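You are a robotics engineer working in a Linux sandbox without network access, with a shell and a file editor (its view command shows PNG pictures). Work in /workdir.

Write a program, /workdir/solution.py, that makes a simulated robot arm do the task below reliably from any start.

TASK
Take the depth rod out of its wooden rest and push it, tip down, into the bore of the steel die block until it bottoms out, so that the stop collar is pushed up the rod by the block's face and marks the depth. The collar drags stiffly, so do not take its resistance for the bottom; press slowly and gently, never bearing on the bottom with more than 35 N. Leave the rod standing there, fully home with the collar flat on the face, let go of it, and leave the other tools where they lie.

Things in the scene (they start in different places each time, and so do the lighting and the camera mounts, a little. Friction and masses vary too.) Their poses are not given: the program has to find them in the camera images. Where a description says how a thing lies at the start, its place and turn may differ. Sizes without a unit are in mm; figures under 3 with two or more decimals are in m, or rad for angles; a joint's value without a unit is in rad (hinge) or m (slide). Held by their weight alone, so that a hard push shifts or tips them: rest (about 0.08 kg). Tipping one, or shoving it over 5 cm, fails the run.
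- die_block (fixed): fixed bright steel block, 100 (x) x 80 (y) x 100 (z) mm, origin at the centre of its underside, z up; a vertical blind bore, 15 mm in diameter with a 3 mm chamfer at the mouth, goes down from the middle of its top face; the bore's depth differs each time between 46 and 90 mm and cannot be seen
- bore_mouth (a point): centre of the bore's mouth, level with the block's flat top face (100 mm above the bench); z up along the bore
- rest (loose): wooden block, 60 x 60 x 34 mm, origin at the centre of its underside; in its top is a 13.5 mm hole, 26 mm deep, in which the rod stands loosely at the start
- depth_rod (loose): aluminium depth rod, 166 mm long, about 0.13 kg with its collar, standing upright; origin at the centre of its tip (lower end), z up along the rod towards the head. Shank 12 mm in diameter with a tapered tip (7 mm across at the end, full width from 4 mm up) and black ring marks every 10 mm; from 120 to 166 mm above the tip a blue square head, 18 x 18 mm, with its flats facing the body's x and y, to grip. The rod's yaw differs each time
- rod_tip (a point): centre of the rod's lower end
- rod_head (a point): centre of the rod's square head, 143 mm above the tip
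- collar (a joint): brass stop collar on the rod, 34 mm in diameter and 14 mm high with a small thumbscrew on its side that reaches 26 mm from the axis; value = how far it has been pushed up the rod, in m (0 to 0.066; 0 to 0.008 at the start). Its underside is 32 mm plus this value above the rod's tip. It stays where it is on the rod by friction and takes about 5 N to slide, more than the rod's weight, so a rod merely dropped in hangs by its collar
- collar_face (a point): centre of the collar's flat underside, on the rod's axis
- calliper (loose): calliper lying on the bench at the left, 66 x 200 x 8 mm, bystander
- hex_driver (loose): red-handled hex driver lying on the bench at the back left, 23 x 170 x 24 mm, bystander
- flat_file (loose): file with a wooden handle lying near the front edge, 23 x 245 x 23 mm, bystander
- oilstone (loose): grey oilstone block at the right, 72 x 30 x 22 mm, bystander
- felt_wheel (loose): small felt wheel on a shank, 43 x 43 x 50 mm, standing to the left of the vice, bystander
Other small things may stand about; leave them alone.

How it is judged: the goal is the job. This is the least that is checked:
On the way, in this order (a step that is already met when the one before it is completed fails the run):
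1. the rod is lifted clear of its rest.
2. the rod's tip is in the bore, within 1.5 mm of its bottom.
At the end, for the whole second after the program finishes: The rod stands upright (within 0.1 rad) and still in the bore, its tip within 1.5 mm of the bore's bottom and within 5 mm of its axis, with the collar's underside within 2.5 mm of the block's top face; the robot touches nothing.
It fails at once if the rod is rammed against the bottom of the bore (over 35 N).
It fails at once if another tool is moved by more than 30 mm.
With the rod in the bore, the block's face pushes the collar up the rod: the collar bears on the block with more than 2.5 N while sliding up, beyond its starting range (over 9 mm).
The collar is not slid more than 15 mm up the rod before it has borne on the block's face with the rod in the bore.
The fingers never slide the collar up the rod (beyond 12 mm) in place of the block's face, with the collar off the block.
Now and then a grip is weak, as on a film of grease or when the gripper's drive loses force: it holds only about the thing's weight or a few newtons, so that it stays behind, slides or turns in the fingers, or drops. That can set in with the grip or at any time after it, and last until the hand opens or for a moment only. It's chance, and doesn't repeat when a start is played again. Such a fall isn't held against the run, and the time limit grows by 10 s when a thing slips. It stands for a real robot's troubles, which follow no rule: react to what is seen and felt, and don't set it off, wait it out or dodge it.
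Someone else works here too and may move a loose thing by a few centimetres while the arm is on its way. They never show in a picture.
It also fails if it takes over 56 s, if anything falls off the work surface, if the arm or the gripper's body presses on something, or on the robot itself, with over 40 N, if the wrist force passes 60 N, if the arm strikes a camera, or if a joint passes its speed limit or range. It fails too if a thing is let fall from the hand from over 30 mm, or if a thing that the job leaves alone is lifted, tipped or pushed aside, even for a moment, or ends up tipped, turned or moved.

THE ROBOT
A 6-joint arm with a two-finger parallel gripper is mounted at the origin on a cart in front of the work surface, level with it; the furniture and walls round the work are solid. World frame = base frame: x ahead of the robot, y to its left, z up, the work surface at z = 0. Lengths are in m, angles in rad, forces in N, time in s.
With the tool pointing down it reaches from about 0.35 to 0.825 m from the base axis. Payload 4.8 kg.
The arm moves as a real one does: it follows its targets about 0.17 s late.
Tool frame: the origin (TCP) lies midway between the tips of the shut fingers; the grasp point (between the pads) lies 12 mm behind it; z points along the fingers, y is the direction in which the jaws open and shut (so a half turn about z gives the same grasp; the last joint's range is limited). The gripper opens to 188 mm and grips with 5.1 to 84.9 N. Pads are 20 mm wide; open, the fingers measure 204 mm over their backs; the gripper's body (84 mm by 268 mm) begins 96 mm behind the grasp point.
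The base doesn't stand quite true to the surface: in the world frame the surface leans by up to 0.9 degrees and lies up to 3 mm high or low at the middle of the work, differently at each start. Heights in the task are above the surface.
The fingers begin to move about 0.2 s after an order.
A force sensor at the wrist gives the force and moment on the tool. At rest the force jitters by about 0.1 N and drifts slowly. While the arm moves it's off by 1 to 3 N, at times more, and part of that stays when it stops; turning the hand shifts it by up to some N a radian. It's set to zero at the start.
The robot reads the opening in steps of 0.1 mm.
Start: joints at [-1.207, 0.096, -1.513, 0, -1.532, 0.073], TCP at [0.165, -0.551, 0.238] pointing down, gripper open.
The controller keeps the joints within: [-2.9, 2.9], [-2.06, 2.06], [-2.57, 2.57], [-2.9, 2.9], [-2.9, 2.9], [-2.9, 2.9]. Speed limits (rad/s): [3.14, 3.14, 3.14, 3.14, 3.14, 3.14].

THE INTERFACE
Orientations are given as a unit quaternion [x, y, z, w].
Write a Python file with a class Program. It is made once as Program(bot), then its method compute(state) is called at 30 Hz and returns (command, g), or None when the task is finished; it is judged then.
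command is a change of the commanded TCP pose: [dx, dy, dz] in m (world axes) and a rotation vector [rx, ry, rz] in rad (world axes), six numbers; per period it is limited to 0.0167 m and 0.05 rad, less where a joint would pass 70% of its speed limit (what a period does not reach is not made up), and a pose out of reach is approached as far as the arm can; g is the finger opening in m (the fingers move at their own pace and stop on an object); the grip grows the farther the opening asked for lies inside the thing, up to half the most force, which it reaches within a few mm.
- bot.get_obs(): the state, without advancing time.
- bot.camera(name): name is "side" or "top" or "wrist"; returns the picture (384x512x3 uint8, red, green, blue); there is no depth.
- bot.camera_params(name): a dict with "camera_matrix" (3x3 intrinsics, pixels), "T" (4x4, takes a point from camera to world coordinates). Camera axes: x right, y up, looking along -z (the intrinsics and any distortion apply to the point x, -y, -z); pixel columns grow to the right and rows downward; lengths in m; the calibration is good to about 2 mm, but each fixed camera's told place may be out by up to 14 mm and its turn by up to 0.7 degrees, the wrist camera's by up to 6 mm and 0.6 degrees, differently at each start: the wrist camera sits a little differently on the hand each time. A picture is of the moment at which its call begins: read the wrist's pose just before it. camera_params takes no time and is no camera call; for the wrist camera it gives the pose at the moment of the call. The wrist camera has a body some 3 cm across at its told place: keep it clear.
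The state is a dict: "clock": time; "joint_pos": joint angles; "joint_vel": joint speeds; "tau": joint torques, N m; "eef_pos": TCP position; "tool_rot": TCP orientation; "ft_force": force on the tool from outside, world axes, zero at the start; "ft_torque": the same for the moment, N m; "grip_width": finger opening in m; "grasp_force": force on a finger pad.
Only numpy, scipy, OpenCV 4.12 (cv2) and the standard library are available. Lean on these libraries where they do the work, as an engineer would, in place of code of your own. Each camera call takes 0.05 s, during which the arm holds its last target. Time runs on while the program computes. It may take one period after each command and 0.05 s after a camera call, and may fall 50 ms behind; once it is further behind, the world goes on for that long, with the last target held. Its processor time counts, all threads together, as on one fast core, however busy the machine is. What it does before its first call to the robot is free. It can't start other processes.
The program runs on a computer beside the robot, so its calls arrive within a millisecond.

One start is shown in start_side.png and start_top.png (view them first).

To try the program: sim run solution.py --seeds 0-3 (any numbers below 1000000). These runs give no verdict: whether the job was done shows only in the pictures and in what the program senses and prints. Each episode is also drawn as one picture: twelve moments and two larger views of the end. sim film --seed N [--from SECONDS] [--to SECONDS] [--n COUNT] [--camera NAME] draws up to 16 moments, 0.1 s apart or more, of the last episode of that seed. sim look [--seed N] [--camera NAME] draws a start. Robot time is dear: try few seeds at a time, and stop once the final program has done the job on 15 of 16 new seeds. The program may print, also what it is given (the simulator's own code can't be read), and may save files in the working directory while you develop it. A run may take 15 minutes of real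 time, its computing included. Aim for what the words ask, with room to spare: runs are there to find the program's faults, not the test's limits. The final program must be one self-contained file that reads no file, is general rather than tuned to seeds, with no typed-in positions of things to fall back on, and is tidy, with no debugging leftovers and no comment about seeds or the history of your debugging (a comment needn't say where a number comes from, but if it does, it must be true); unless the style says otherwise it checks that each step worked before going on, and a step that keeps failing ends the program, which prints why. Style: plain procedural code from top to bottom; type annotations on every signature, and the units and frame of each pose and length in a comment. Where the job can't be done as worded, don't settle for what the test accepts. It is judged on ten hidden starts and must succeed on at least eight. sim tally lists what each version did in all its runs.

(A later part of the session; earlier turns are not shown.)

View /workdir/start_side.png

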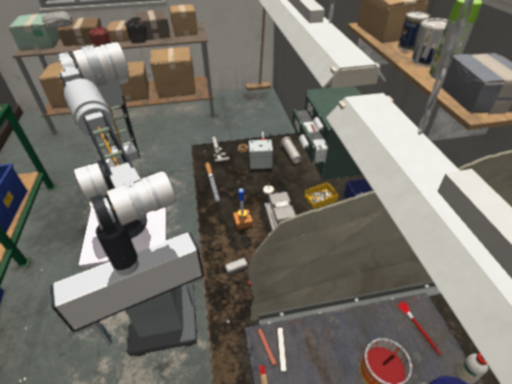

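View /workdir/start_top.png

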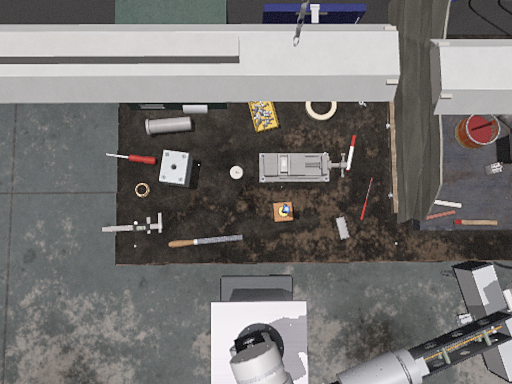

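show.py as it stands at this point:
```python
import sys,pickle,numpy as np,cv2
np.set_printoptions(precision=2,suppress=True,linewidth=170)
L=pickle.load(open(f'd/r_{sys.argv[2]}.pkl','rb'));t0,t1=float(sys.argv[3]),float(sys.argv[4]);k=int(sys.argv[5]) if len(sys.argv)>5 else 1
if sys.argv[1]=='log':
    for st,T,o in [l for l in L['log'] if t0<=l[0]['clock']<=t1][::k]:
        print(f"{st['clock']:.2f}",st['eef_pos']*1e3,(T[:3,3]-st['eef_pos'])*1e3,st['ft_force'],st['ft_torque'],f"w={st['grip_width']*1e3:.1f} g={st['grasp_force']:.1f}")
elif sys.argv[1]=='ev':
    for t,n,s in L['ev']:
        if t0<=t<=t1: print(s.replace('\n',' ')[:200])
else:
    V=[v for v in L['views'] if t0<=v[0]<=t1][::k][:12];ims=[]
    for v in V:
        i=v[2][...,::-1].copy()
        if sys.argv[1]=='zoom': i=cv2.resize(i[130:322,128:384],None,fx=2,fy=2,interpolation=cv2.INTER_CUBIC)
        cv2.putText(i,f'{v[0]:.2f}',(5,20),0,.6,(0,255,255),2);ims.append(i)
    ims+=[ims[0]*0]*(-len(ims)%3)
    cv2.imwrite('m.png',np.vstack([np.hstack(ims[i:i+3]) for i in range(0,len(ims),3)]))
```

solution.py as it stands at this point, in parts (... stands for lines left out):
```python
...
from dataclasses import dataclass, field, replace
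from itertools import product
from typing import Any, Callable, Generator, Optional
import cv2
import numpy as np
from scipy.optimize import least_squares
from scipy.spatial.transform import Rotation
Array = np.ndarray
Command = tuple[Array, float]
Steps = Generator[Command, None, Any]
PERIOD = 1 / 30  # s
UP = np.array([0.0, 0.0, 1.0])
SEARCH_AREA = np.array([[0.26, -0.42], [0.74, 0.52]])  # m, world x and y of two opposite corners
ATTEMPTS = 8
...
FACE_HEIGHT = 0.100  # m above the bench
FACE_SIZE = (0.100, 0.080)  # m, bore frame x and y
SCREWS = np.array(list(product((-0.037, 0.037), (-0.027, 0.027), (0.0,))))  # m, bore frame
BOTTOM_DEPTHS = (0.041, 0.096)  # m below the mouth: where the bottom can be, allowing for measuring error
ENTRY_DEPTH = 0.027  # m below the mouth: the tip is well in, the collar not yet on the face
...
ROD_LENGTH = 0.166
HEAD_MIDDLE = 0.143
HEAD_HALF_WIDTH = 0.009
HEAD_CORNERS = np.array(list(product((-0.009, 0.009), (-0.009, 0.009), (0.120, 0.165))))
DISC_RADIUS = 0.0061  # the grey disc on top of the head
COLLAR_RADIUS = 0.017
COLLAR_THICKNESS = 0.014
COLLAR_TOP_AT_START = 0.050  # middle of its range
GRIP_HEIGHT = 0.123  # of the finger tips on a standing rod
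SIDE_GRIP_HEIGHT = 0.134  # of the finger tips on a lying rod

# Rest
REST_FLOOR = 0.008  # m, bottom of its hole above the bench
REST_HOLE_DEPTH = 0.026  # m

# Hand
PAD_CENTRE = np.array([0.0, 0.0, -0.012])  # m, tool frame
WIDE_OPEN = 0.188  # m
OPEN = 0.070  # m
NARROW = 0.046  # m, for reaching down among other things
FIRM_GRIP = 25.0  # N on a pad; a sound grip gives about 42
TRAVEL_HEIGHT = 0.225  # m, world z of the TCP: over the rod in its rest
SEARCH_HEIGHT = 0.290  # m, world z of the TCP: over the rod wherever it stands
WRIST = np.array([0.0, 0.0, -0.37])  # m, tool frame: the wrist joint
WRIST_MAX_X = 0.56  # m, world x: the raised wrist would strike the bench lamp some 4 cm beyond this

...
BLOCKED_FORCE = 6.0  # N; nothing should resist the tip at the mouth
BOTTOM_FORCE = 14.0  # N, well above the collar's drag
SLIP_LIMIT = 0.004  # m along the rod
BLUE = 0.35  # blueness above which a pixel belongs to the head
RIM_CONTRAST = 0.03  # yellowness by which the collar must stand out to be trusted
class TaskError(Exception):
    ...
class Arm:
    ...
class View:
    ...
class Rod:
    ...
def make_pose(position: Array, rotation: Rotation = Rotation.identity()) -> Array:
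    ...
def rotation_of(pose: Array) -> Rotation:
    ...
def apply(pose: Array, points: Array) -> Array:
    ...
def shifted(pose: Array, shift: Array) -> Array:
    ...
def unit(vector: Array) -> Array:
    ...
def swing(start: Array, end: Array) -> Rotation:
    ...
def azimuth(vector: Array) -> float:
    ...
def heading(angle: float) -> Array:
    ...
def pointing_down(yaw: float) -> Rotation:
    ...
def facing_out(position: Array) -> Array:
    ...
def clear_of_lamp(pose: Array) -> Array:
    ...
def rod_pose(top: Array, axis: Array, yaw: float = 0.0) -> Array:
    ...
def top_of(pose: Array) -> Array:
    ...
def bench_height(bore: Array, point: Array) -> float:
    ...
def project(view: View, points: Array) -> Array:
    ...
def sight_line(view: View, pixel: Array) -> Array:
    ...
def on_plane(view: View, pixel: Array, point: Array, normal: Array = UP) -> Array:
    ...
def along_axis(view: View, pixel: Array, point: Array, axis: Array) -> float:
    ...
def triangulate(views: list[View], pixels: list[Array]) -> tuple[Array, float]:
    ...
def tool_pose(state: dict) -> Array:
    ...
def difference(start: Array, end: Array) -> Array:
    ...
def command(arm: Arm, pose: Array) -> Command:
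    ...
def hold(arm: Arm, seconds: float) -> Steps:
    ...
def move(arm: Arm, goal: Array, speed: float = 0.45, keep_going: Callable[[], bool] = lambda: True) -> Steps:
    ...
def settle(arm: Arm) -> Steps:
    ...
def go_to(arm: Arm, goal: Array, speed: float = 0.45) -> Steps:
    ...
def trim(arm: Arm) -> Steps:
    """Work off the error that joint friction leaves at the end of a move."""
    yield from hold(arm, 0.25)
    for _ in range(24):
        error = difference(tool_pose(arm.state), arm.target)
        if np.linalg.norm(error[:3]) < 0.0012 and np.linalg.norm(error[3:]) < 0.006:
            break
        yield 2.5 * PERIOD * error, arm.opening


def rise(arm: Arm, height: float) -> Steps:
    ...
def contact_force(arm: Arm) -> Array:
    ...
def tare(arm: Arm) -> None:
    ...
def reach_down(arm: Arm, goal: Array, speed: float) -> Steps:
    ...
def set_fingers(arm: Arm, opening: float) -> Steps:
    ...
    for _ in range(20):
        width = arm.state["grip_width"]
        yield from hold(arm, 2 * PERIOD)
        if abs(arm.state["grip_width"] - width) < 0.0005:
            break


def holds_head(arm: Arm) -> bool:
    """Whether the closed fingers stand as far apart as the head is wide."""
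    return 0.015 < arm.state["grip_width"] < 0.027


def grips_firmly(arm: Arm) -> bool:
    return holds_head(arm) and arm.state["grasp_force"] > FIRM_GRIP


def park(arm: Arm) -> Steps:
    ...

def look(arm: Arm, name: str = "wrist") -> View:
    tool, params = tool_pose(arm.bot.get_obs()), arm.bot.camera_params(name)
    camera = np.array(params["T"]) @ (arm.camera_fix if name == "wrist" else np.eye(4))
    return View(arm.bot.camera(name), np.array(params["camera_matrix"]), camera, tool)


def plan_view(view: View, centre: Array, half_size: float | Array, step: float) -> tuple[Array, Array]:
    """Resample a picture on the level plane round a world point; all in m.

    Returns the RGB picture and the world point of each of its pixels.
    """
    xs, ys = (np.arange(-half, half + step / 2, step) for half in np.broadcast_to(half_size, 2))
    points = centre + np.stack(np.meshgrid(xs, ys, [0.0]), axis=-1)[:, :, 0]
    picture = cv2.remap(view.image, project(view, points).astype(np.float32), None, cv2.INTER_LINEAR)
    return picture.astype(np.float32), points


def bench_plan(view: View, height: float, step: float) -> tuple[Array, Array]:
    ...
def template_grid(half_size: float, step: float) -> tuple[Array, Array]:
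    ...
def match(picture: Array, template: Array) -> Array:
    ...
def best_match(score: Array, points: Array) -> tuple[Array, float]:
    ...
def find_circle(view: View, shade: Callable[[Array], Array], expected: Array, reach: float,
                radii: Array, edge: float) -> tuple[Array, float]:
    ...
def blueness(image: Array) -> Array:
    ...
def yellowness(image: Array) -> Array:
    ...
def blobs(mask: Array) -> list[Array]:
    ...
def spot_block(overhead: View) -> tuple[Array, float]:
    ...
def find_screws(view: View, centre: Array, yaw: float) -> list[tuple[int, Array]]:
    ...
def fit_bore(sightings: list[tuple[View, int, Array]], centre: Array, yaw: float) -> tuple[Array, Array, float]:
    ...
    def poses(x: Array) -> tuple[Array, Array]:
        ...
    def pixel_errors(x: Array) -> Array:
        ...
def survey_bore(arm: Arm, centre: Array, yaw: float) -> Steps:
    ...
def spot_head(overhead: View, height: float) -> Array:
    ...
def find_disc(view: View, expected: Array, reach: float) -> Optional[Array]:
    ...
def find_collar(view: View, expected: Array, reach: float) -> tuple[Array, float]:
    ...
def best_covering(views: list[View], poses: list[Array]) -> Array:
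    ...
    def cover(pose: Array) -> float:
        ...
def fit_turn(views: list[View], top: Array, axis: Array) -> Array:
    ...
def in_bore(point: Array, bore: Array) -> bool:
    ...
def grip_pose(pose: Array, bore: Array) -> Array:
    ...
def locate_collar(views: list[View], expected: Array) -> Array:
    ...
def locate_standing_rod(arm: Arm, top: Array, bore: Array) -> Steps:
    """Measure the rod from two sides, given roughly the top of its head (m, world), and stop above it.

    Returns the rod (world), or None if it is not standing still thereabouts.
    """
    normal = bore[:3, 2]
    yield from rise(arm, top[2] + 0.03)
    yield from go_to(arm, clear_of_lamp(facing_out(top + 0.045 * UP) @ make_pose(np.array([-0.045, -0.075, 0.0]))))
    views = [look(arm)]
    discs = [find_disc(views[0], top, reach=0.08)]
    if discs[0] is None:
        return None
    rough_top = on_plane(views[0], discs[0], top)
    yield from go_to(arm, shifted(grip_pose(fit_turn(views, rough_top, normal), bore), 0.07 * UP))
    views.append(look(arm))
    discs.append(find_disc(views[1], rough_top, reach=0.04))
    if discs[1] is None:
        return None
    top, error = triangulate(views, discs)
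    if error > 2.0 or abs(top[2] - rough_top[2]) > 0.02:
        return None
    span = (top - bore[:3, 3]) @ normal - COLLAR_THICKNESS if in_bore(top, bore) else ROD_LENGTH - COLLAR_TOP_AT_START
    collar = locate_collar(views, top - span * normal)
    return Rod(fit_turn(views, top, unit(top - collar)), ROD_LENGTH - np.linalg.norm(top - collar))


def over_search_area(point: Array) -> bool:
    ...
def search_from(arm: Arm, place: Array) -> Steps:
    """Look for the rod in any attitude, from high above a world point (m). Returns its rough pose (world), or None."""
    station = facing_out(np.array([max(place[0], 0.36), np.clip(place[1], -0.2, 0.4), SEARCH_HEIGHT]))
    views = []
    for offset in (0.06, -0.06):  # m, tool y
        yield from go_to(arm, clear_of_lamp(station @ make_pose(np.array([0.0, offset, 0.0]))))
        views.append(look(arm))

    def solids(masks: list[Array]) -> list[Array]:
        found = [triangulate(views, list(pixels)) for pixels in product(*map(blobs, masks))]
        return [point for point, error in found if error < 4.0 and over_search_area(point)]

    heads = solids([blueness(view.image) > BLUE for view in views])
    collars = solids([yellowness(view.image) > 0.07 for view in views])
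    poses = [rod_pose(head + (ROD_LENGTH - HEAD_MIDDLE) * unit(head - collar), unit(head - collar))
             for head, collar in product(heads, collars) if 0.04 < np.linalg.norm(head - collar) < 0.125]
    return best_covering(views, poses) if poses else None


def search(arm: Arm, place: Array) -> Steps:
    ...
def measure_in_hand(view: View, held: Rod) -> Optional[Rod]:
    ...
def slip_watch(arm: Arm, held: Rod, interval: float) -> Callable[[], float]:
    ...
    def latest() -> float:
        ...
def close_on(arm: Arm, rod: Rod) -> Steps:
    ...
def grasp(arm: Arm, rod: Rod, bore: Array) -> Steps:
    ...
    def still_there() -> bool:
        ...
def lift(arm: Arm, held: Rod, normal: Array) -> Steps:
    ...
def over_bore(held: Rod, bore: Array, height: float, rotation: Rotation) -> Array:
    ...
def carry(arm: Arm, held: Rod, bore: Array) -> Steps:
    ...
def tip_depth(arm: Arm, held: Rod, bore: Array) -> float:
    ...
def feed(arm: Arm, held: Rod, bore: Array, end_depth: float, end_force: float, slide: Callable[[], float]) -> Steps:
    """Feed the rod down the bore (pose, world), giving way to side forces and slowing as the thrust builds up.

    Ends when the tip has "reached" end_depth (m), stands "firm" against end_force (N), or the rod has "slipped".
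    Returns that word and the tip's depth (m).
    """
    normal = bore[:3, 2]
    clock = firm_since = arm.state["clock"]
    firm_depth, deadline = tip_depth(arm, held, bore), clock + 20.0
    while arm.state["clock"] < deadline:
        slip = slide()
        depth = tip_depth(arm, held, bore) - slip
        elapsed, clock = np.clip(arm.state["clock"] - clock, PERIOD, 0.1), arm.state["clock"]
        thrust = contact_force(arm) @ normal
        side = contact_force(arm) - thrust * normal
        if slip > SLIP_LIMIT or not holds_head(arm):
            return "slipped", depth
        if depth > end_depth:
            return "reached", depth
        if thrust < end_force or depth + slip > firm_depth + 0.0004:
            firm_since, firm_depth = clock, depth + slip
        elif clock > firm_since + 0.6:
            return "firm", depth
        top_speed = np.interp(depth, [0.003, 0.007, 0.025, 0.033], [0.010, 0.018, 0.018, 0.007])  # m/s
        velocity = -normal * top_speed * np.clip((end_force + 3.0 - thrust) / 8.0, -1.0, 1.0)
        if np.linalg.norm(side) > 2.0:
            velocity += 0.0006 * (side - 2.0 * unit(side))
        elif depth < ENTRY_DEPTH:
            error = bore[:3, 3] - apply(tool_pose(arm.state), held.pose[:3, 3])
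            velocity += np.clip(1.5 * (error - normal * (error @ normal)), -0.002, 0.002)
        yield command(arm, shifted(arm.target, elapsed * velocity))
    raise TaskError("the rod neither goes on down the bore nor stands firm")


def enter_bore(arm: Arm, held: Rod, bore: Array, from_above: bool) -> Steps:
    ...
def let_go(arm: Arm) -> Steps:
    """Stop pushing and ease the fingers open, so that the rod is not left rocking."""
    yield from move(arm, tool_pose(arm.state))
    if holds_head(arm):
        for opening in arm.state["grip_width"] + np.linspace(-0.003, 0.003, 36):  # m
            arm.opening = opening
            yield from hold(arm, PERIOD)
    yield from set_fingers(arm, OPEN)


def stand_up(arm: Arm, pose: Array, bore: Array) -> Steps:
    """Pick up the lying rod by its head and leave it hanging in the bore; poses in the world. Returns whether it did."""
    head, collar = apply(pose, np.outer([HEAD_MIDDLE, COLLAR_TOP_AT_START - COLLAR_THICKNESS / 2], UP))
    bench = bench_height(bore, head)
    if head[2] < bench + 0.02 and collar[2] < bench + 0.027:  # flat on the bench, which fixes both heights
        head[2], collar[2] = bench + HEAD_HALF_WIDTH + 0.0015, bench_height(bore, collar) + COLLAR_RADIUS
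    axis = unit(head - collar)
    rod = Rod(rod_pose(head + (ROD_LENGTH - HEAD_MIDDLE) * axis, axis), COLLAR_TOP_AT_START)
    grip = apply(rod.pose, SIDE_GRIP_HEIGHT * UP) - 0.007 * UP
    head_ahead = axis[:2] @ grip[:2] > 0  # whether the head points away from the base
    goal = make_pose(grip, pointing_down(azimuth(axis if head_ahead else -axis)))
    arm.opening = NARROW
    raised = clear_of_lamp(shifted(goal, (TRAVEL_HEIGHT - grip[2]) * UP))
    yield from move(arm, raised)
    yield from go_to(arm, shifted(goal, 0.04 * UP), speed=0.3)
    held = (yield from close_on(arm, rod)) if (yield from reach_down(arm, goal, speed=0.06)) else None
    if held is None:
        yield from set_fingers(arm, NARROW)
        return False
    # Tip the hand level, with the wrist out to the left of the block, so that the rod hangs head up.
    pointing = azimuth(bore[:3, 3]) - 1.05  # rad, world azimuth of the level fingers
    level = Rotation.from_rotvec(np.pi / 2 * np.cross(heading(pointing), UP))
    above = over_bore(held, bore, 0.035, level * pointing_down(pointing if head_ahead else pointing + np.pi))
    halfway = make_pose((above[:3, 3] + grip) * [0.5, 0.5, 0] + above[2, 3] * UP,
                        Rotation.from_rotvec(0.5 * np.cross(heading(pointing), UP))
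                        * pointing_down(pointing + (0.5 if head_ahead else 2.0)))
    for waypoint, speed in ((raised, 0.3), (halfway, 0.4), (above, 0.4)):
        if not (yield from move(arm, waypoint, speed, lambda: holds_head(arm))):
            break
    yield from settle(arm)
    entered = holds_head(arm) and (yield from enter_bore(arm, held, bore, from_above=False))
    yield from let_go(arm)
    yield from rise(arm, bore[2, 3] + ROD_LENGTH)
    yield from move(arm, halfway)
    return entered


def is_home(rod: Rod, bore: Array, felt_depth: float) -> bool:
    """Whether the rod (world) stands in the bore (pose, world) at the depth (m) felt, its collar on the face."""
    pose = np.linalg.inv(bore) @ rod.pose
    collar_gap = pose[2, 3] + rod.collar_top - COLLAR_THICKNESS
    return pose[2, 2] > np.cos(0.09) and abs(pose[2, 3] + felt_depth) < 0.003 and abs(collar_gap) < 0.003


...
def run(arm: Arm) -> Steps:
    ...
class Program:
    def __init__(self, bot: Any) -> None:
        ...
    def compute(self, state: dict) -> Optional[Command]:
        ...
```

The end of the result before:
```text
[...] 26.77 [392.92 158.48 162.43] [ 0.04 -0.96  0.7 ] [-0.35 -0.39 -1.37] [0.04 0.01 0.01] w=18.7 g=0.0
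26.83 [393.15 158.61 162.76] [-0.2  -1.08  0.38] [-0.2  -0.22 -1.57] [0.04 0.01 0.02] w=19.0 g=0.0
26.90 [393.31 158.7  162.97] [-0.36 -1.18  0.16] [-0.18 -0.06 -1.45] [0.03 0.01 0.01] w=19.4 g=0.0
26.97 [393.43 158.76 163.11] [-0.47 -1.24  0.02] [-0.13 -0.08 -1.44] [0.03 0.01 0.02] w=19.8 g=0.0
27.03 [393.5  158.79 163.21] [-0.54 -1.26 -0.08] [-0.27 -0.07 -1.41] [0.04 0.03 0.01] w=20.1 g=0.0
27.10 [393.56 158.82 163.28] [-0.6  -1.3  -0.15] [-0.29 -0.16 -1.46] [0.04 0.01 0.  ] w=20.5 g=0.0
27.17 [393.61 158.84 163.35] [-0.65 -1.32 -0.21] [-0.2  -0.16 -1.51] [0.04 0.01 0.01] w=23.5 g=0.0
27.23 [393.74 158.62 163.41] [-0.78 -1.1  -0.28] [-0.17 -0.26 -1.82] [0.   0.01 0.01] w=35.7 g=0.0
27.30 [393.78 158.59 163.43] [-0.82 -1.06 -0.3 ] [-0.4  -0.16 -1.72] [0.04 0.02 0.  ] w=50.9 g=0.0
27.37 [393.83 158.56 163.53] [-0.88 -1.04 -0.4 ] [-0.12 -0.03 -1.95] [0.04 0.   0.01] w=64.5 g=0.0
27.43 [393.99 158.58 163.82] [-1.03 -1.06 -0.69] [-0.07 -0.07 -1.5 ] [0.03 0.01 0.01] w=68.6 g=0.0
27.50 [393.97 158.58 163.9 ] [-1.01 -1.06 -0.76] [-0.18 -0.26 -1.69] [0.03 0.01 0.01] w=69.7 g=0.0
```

```bash
cd /workdir; python - <<'E'
s=open('solution.py').read()
def rep(a,b,n=1):
    global s
    assert s.count(a)==n,(a,s.count(a)); s=s.replace(a,b)
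rep("def plan_view(",'''def long_look(arm: Arm) -> Steps:
    """A wrist view averaged over about one swing of the rod, which rocks a little when it stands free."""
    views = []
    for _ in range(7):
        views.append(look(arm))
        yield from hold(arm, PERIOD)
    return replace(views[len(views) // 2], image=np.mean([view.image for view in views], axis=0, dtype=np.float32))


def plan_view(''')
rep("    views = [look(arm)]\n    discs","    views = [(yield from long_look(arm))]\n    discs")
rep("    views.append(look(arm))\n    discs","    views.append((yield from long_look(arm)))\n    discs")
rep("np.linspace(-0.003, 0.003, 36)","np.linspace(-0.003, 0.002, 22)")
rep("np.linalg.norm(error[:3]) < 0.0012","np.linalg.norm(error[:2]) < 0.001")
rep("[0.010, 0.018, 0.018, 0.007]","[0.012, 0.018, 0.018, 0.008]")
rep("Work off the error that","Work off the sideways error that")
open('solution.py','w').write(s)
E
cat > drop.py <<'E'

_carry=carry;_n=[0]
def carry(arm,held,bore):
    _n[0]+=1
    if _n[0]>1: return (yield from _carry(arm,held,bore))
    yield from move(arm,shifted(arm.target,0.05*UP),0.22)
    rng=np.random.default_rng(int(bore[0,3]*1e4)+SALT)
    yield from move(arm,shifted(arm.target,np.array([*OFF,0])),0.3)
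    for i in range(25):
        yield np.zeros(6),0.03
    print('   dropped at',arm.state['clock'])
    return None
E
(cat solution.py hooks.py drop.py; echo "SALT=0;OFF=(0,0.11)") > dbg.py; sim run dbg.py --seeds 17
```

```text
seed 17: stopped at 56.00 s: out of time (56.0 s, 0.08 s of it while the program computed)
  peaks (forces smoothed over 0.04 s; joint_speed as a share of its limit): {'wrist_N': 38.23, 'joint_speed': 0.5}
  printed:
    6.62 survey_bore: P([0.5205 0.1901 0.1043] z=[-0.0045 -0.008   1.    ])
    11.10 locate_standing_rod: Rod(tip=[ 0.478  -0.2502  0.0069] ax=[-0.0028 -0.0101  0.9999] c=0.0486)
    13.88 grasp: Rod(tip=[-0.0003 -0.      0.1219] ax=[ 0.0017 -0.     -1.    ] c=0.0486)
    15.17 lift: True
       dropped at 16.9667
    Trying again: the rod fell from the fingers
    19.92 search_from: P([ 0.4778 -0.1292  0.0241] z=[ 0.4125  0.9084 -0.0686])
    19.92 search: P([ 0.4778 -0.1292  0.0241] z=[ 0.4125  0.9084 -0.0686])
    24.27 stand_up: False
    Trying again: the fallen rod could not be stood in the bore
    28.28 search_from: P([ 0.4784 -0.1297  0.0324] z=[ 0.4136  0.9041 -0.1075])
    28.28 search: P([ 0.4784 -0.1297  0.0324] z=[ 0.4136  0.9041 -0.1075])
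    32.33 stand_up: False
    Trying again: the fallen rod could not be stood in the bore
    36.32 search_from: P([ 0.4773 -0.1299  0.0216] z=[ 0.4216  0.9063 -0.029 ])
    36.32 search: P([ 0.4773 -0.1299  0.0216] z=[ 0.4216  0.9063 -0.029 ])
    40.30 stand_up: False
    Trying again: the fallen rod could not be stood in the bore
    44.32 search_from: P([ 0.4786 -0.1297  0.0327] z=[ 0.4118  0.9045 -0.1106])
    44.32 search: P([ 0.4786 -0.1297  0.0327] z=[ 0.4118  0.9045 -0.1106])
    48.37 stand_up: False
    Trying again: the fallen rod could not be stood in the bore
    52.38 search_from: P([ 0.4772 -0.1299  0.0212] z=[ 0.4223  0.9061 -0.0266])
    52.38 search: P([ 0.4772 -0.1299  0.0212] z=[ 0.4223  0.9061 -0.0266])
    tag 3249
seed 17 drawn, picture: /workdir/pics/film_14_17.png
1 run
```

```bash
cd /workdir; python show.py log 3249 20 24.5 4; python show.py ev 3249 17 25; python - <<'E'
import pickle,cv2,numpy as np
from solution import *
V=pickle.load(open('d/r_3249.pkl','rb'))['views'];ims=[];ys=[]
for v in [v for v in V if 17<v[0]<29][:4]:
    w=View(*v[2:]);x,y=project(w,np.array([.51,-.06,.01])).astype(int)
    c=w.image[y-80:y+80,x-100:x+100];f=lambda i:cv2.resize(i,None,fx=2,fy=2,interpolation=0)
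    ims.append(f(c[...,::-1]));ys.append(f(np.dstack([blueness(c)>BLUE,yellowness(c)>.07,yellowness(c)>.07]).astype(np.uint8)*255))
cv2.imwrite('m.png',np.vstack([np.hstack(ims),np.hstack(ys)]))
E
```

View /workdir/m.png

```text
20.00 [494.59 -86.37 289.79] [ 0.27  0.13 -0.12] [-0.71 -0.01 -1.73] [ 0.05 -0.02 -0.01] w=70.0 g=0.0
20.13 [494.58 -86.1  289.39] [ 1.36  1.66 -1.3 ] [-0.24 -0.25 -1.63] [ 0.04 -0.04 -0.03] w=70.0 g=0.0
20.27 [494.91 -84.39 288.65] [ 3.44  4.04 -4.15] [ 0.39  0.17 -0.47] [ 0.04 -0.03 -0.01] w=55.1 g=0.0
20.40 [497.54 -80.74 286.93] [ 4.36  6.58 -7.81] [ 0.   -1.23 -0.77] [ 0.02 -0.03 -0.03] w=46.6 g=0.0
20.53 [501.48 -75.06 282.95] [  4.78   8.83 -10.61] [ 0.84 -0.68 -0.87] [ 0.04 -0.01 -0.02] w=46.1 g=0.0
20.67 [505.69 -67.5  276.54] [  5.42  10.51 -11.96] [-0.46  0.49 -0.78] [ 0.04 -0.03 -0.02] w=46.0 g=0.0
20.80 [510.42 -58.8  269.1 ] [  5.65  11.78 -12.77] [-0.7  -0.44  0.55] [ 0.02 -0.03 -0.02] w=46.0 g=0.0
20.93 [515.34 -49.01 260.97] [  5.45  12.06 -12.81] [ 0.08 -0.49 -1.38] [ 0.04 -0.04 -0.01] w=46.0 g=0.0
21.07 [520.12 -39.02 252.83] [  4.87  11.54 -12.24] [ 1.44 -0.5  -1.25] [ 0.05 -0.02  0.  ] w=46.0 g=0.0
21.20 [524.42 -29.45 245.15] [  4.02  10.19 -11.04] [-0.51 -0.67 -1.63] [ 0.05 -0.04 -0.01] w=46.0 g=0.0
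21.33 [528.01 -21.01 238.46] [ 2.98  8.1  -9.29] [-0.16 -0.55 -0.21] [ 0.07 -0.04  0.01] w=46.0 g=0.0
21.47 [530.76 -14.28 233.16] [ 1.8   5.39 -7.11] [ 0.12  0.41 -0.88] [ 0.08 -0.02 -0.01] w=46.0 g=0.0
21.60 [532.52  -9.78 229.65] [ 0.57  2.26 -4.65] [ 0.02 -0.24 -1.38] [ 0.09 -0.05 -0.02] w=46.0 g=0.0
21.73 [533.37  -7.75 227.22] [ -0.28   0.24 -11.05] [-0.59  0.33 -0.98] [ 0.07 -0.03  0.01] w=46.0 g=0.0
21.87 [533.36  -7.26 217.9 ] [ -0.28  -0.26 -26.44] [-0.55 -0.02 -0.7 ] [ 0.08 -0.03 -0.03] w=46.0 g=0.0
22.00 [533.15  -7.18 195.56] [ -0.07  -0.33 -39.82] [-0.18  0.02 -1.46] [ 0.07 -0.04 -0.02] w=46.0 g=0.0
22.13 [533.22  -7.12 162.78] [ -0.14  -0.39 -46.69] [ 0.69  1.08 -0.73] [ 0.05 -0.03 -0.01] w=46.0 g=0.0
22.27 [533.11  -7.12 124.8 ] [ -0.02  -0.39 -44.42] [ 0.09  0.68 -0.94] [ 0.06 -0.02  0.01] w=46.0 g=0.0
22.40 [532.68  -7.12  88.99] [  0.4   -0.39 -33.32] [-1.24 -0.01 -2.36] [ 0.06 -0.03 -0.01] w=46.0 g=0.0
22.53 [532.08  -7.15  62.41] [  1.01  -0.36 -15.56] [ 0.39 -0.95 -0.69] [ 0.06 -0.02 -0.01] w=46.0 g=0.0
22.67 [532.04  -7.15  50.18] [ 1.04 -0.36 -3.34] [ 0.02  0.26 -2.36] [ 0.06 -0.04  0.  ] w=46.0 g=0.0
22.80 [532.65  -7.11  47.7 ] [ 0.43 -0.4  -0.85] [ 0.15  0.16 -1.25] [ 0.04 -0.04 -0.02] w=46.0 g=0.0
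22.93 [532.75  -7.32  47.14] [-0.05  0.2  -0.53] [-0.14 -0.16 -1.2 ] [ 0.04 -0.04 -0.01] w=46.0 g=0.0
23.07 [532.72  -7.31  46.  ] [ 0.02  0.15 -3.13] [ 0.    0.09 -1.01] [ 0.07 -0.04 -0.  ] w=46.0 g=0.0
23.20 [532.68  -7.32  42.65] [ 0.12  0.1  -5.91] [ 0.3  -0.22 -0.34] [ 0.07 -0.01 -0.  ] w=46.0 g=0.0
23.33 [532.63  -7.33  36.98] [ 0.24  0.03 -7.82] [ 0.06  0.4  -1.2 ] [ 0.05 -0.03 -0.01] w=46.0 g=0.0
23.47 [532.66  -7.31  29.79] [ 0.29 -0.06 -8.53] [ 0.43  0.18 -1.2 ] [ 0.05 -0.03 -0.  ] w=46.0 g=0.0
23.60 [532.69  -7.31  22.08] [ 0.33 -0.14 -7.81] [-0.28 -0.39 -1.1 ] [ 0.05 -0.02 -0.01] w=46.0 g=0.0
23.73 [532.74  -7.36  18.67] [ 0.24 -0.08 -5.47] [-3.57  1.95 23.21] [0.39 0.37 0.  ] w=46.0 g=12.3
23.87 [532.78  -7.37  18.52] [-0.05  0.04  1.75] [-5.93  2.08 28.62] [ 0.38  0.67 -0.02] w=46.0 g=15.0
24.00 [532.7   -7.36  18.66] [0.02 0.04 2.07] [-1.39  1.67 20.12] [ 0.34 -0.21  0.03] w=46.0 g=10.7
24.13 [532.69  -7.35  18.7 ] [0.04 0.03 2.03] [-1.16  1.35 17.03] [ 0.3  -0.18  0.02] w=46.0 g=9.1
24.27 [532.7   -7.35  18.72] [0.02 0.02 2.01] [-1.13  1.2  16.62] [ 0.29 -0.19  0.01] w=46.0 g=8.9
24.40 [532.7   -7.36  18.73] [0.02 0.04 7.7 ] [-0.98  1.08 14.57] [ 0.27 -0.16  0.01] w=46.0 g=8.0
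19.92 triangulate: ([0.5368 0.0007 0.0143], 0.0976)
19.92 triangulate: ([ 0.4935 -0.0947  0.0215], 0.3806)
19.92 triangulate: ([ 0.7621 -0.1891  2.3215], 20.4738)
19.92 triangulate: ([ 0.6849 -0.1603  1.3379], 7.5930)
19.92 search_from: P([ 0.4778 -0.1292  0.0241] z=[ 0.4125  0.9084 -0.0686])
19.92 search: P([ 0.4778 -0.1292  0.0241] z=[ 0.4125  0.9084 -0.0686])
23.90 reach_down: False
24.27 stand_up: False
```

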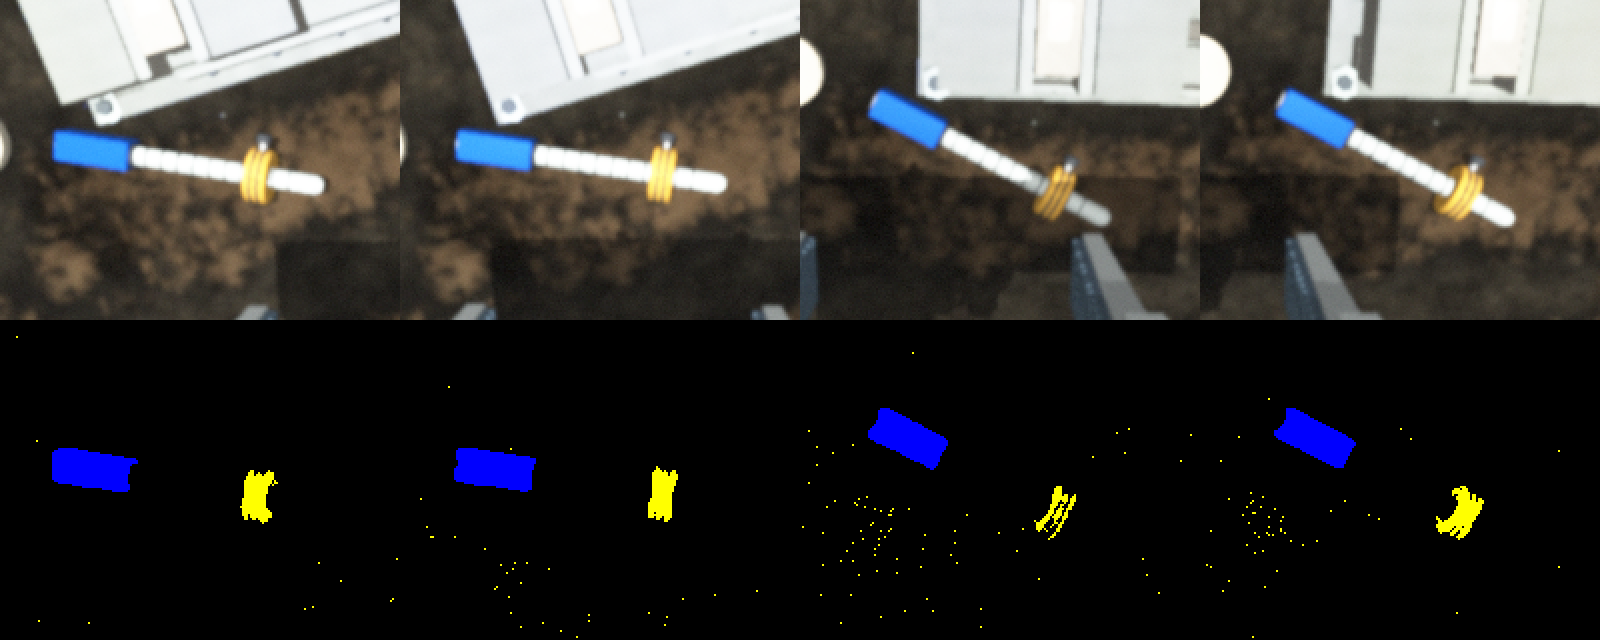

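```bash
cd /workdir; python - <<'E'
s=open('solution.py').read()
def rep(a,b,n=1):
    global s
    assert s.count(a)==n,(a,s.count(a)); s=s.replace(a,b)
def swap(a,b,new):
    global s
    s=s[:s.index(a)]+new+s[s.index(b):]
s=s.replace("holds_head","holds_rod")
rep('''as far apart as the head is wide."""
    return 0.015 <''','''as far apart as the shank or the head is wide."""
    return 0.010 <''')
rep("SIDE_GRIP_HEIGHT = 0.134  # of the finger tips on a lying rod","SIDE_GRIPS = (0.133, 0.153, 0.105, 0.085)  # places for the finger tips along a lying rod, best first")
rep("NARROW = 0.046","NARROW = 0.036")
rep("[yellowness(view.image) > 0.07 for","[yellowness(cv2.blur(view.image, (3, 3))) > 0.045 for")
swap("def stand_up(","def is_home(",'''def clutter(view: View, grip: Array) -> float:
    """Share of bright pixels, things on the dark bench, where the fingers would land at a tool pose (world)."""
    across = np.linspace(0.016, 0.034, 7)  # m, tool y
    spots = np.array(list(product(np.linspace(-0.014, 0.014, 8), np.r_[across, -across], (-0.005,))))  # m, tool frame
    pixels = project(view, apply(grip, spots)).astype(np.float32)
    return float(np.mean(cv2.remap(view.image, pixels[None], None, cv2.INTER_LINEAR).max(axis=2) > 160))


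def pick_up_lying(arm: Arm, pose: Array, bore: Array) -> Steps:
    """Grip the lying rod from above; its pose and the bore's in the world. Returns it in the tool frame, or None."""
    head, collar = apply(pose, np.outer([HEAD_MIDDLE, COLLAR_TOP_AT_START - COLLAR_THICKNESS / 2], UP))
    bench = bench_height(bore, head)
    if head[2] < bench + 0.022 and collar[2] < bench + 0.034:  # flat on the bench, which fixes both heights
        head[2], collar[2] = bench + HEAD_HALF_WIDTH + 0.0015, bench + COLLAR_RADIUS
    axis = unit(head - collar)
    rod = Rod(rod_pose(head + (ROD_LENGTH - HEAD_MIDDLE) * axis, axis), COLLAR_TOP_AT_START)
    rotation = pointing_down(azimuth(axis if axis[:2] @ head[:2] > 0 else -axis))
    grips = [make_pose(apply(rod.pose, height * UP) - 0.007 * UP, rotation) for height in SIDE_GRIPS]
    yield from move(arm, clear_of_lamp(shifted(grips[0], (TRAVEL_HEIGHT - head[2]) * UP)))
    view = look(arm)
    arm.opening = NARROW
    for grip in sorted(grips, key=lambda candidate: round(clutter(view, candidate), 1)):
        if not (yield from reach_down(arm, shifted(grip, 0.03 * UP), speed=0.2, precise=False)):
            return None
        yield from settle(arm)
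        if (yield from reach_down(arm, grip, speed=0.035)):
            return (yield from close_on(arm, rod))
        yield from go_to(arm, shifted(grip, 0.03 * UP), speed=0.1)
    return None


def stand_up(arm: Arm, pose: Array, bore: Array) -> Steps:
    """Pick up the lying rod and leave it hanging in the bore; poses in the world. Returns whether it did."""
    held = yield from pick_up_lying(arm, pose, bore)
    if held is None:
        yield from set_fingers(arm, NARROW)
        yield from rise(arm, FACE_HEIGHT)
        return False
    # Tip the hand level, with the wrist out to the left of the block, so that the rod hangs head up.
    head_at_camera = held.pose[0, 2] > 0
    pointing = azimuth(bore[:3, 3]) - 1.05  # rad, world azimuth of the level fingers
    hinge = np.cross(heading(pointing), UP)
    level = Rotation.from_rotvec(np.pi / 2 * hinge) * pointing_down(pointing + (0.0 if head_at_camera else np.pi))
    above = over_bore(held, bore, 0.035, level)
    raised = clear_of_lamp(shifted(arm.target, (TRAVEL_HEIGHT - arm.target[2, 3]) * UP))
    halfway = make_pose(np.r_[(above[:2, 3] + raised[:2, 3]) / 2, SEARCH_HEIGHT],
                        Rotation.from_rotvec(0.5 * hinge) * pointing_down(pointing + (0.5 if head_at_camera else 2.0)))
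    for waypoint in (raised, clear_of_lamp(halfway), above):
        if not (yield from move(arm, waypoint, 0.35, lambda: holds_rod(arm))):
            break
    yield from settle(arm)
    entered = holds_rod(arm) and (yield from enter_bore(arm, held, bore, from_above=False))
    yield from set_fingers(arm, OPEN)
    yield from rise(arm, SEARCH_HEIGHT)
    yield from move(arm, clear_of_lamp(halfway))
    return entered


''')
rep("""        if not (yield from reach_down(arm, shifted(grip, 0.03 * UP), speed=0.2, precise=False)):
            return None
        yield from settle(arm)
""","""        yield from go_to(arm, shifted(grip, 0.04 * UP), speed=0.25)
""")
rep("yield from go_to(arm, shifted(grip, 0.03 * UP), speed=0.1)","yield from rise(arm, grip[2, 3] + 0.04)")
rep("reach_down(arm, grip, speed=0.035)","reach_down(arm, grip, speed=0.04)")
open('solution.py','w').write(s)
E
sed -i "s/ stand_up / stand_up pick_up_lying clutter /" hooks.py
(cat solution.py hooks.py drop.py; echo "SALT=0;OFF=(0,0.11)") > dbg.py; sim run dbg.py --seeds 17
```

```text
seed 17: ran (66.95 s, 0.55 s of it while the program computed)
  peaks (forces smoothed over 0.04 s; joint_speed as a share of its limit): {'wrist_N': 16.52, 'joint_speed': 0.61}
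  printed:
    6.62 survey_bore: P([0.5205 0.1901 0.1043] z=[-0.0045 -0.008   1.    ])
    11.15 locate_standing_rod: Rod(tip=[ 0.4781 -0.2502  0.007 ] ax=[-0.0028 -0.0101  0.9999] c=0.0486)
    13.92 grasp: Rod(tip=[-0.0003  0.      0.1212] ax=[ 0.0017  0.     -1.    ] c=0.0486)
    15.25 lift: True
       dropped at 17.05
    Trying again: the rod fell from the fingers
    20.07 search_from: P([ 0.4732 -0.1284  0.0216] z=[ 0.2567  0.9654 -0.0465])
    20.07 search: P([ 0.4732 -0.1284  0.0216] z=[ 0.2567  0.9654 -0.0465])
    21.92 clutter: 0.0000
    21.92 clutter: 0.0000
    21.92 clutter: 0.0000
    21.92 clutter: 0.0000
    25.67 pick_up_lying: Rod(tip=[-0.1326  0.     -0.0162] ax=[0.9979 0.     0.0647] c=0.0500)
    33.47 feed: (reached, 0.0274)
    33.47 enter_bore: True
    36.03 stand_up: True
    39.93 locate_standing_rod: Rod(tip=[0.5218 0.1897 0.0707] ax=[-0.0024 -0.0103  0.9999] c=0.0436)
    42.71 grasp: Rod(tip=[-0.0007  0.      0.1217] ax=[-0. -0. -1.] c=0.0436)
    43.99 feed: (slipped, 0.0345)
    Trying again: the rod slipped or stuck before the bottom was felt
    50.38 locate_standing_rod: Rod(tip=[0.5203 0.1889 0.071 ] ax=[-0.0024 -0.0101  0.9999] c=0.0438)
    52.93 grasp: Rod(tip=[0.0007 0.     0.122 ] ax=[-0.0017  0.     -1.    ] c=0.0438)
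    tag 3249
    59.08 feed: (firm, 0.0723)
    65.47 locate_standing_rod: Rod(tip=[0.5211 0.191  0.0324] ax=[-0.0033 -0.0092  1.    ] c=0.0836)
       check: tip xy [-0.2904 -0.3685] depth err 0.4 gap -2.3 lean 0.002
       low grip at []
    65.47 is_home: True
    Done: the rod is home, 72 mm deep
    tag 3249
seed 17 drawn, picture: /workdir/pics/film_15_17.png
1 run
```

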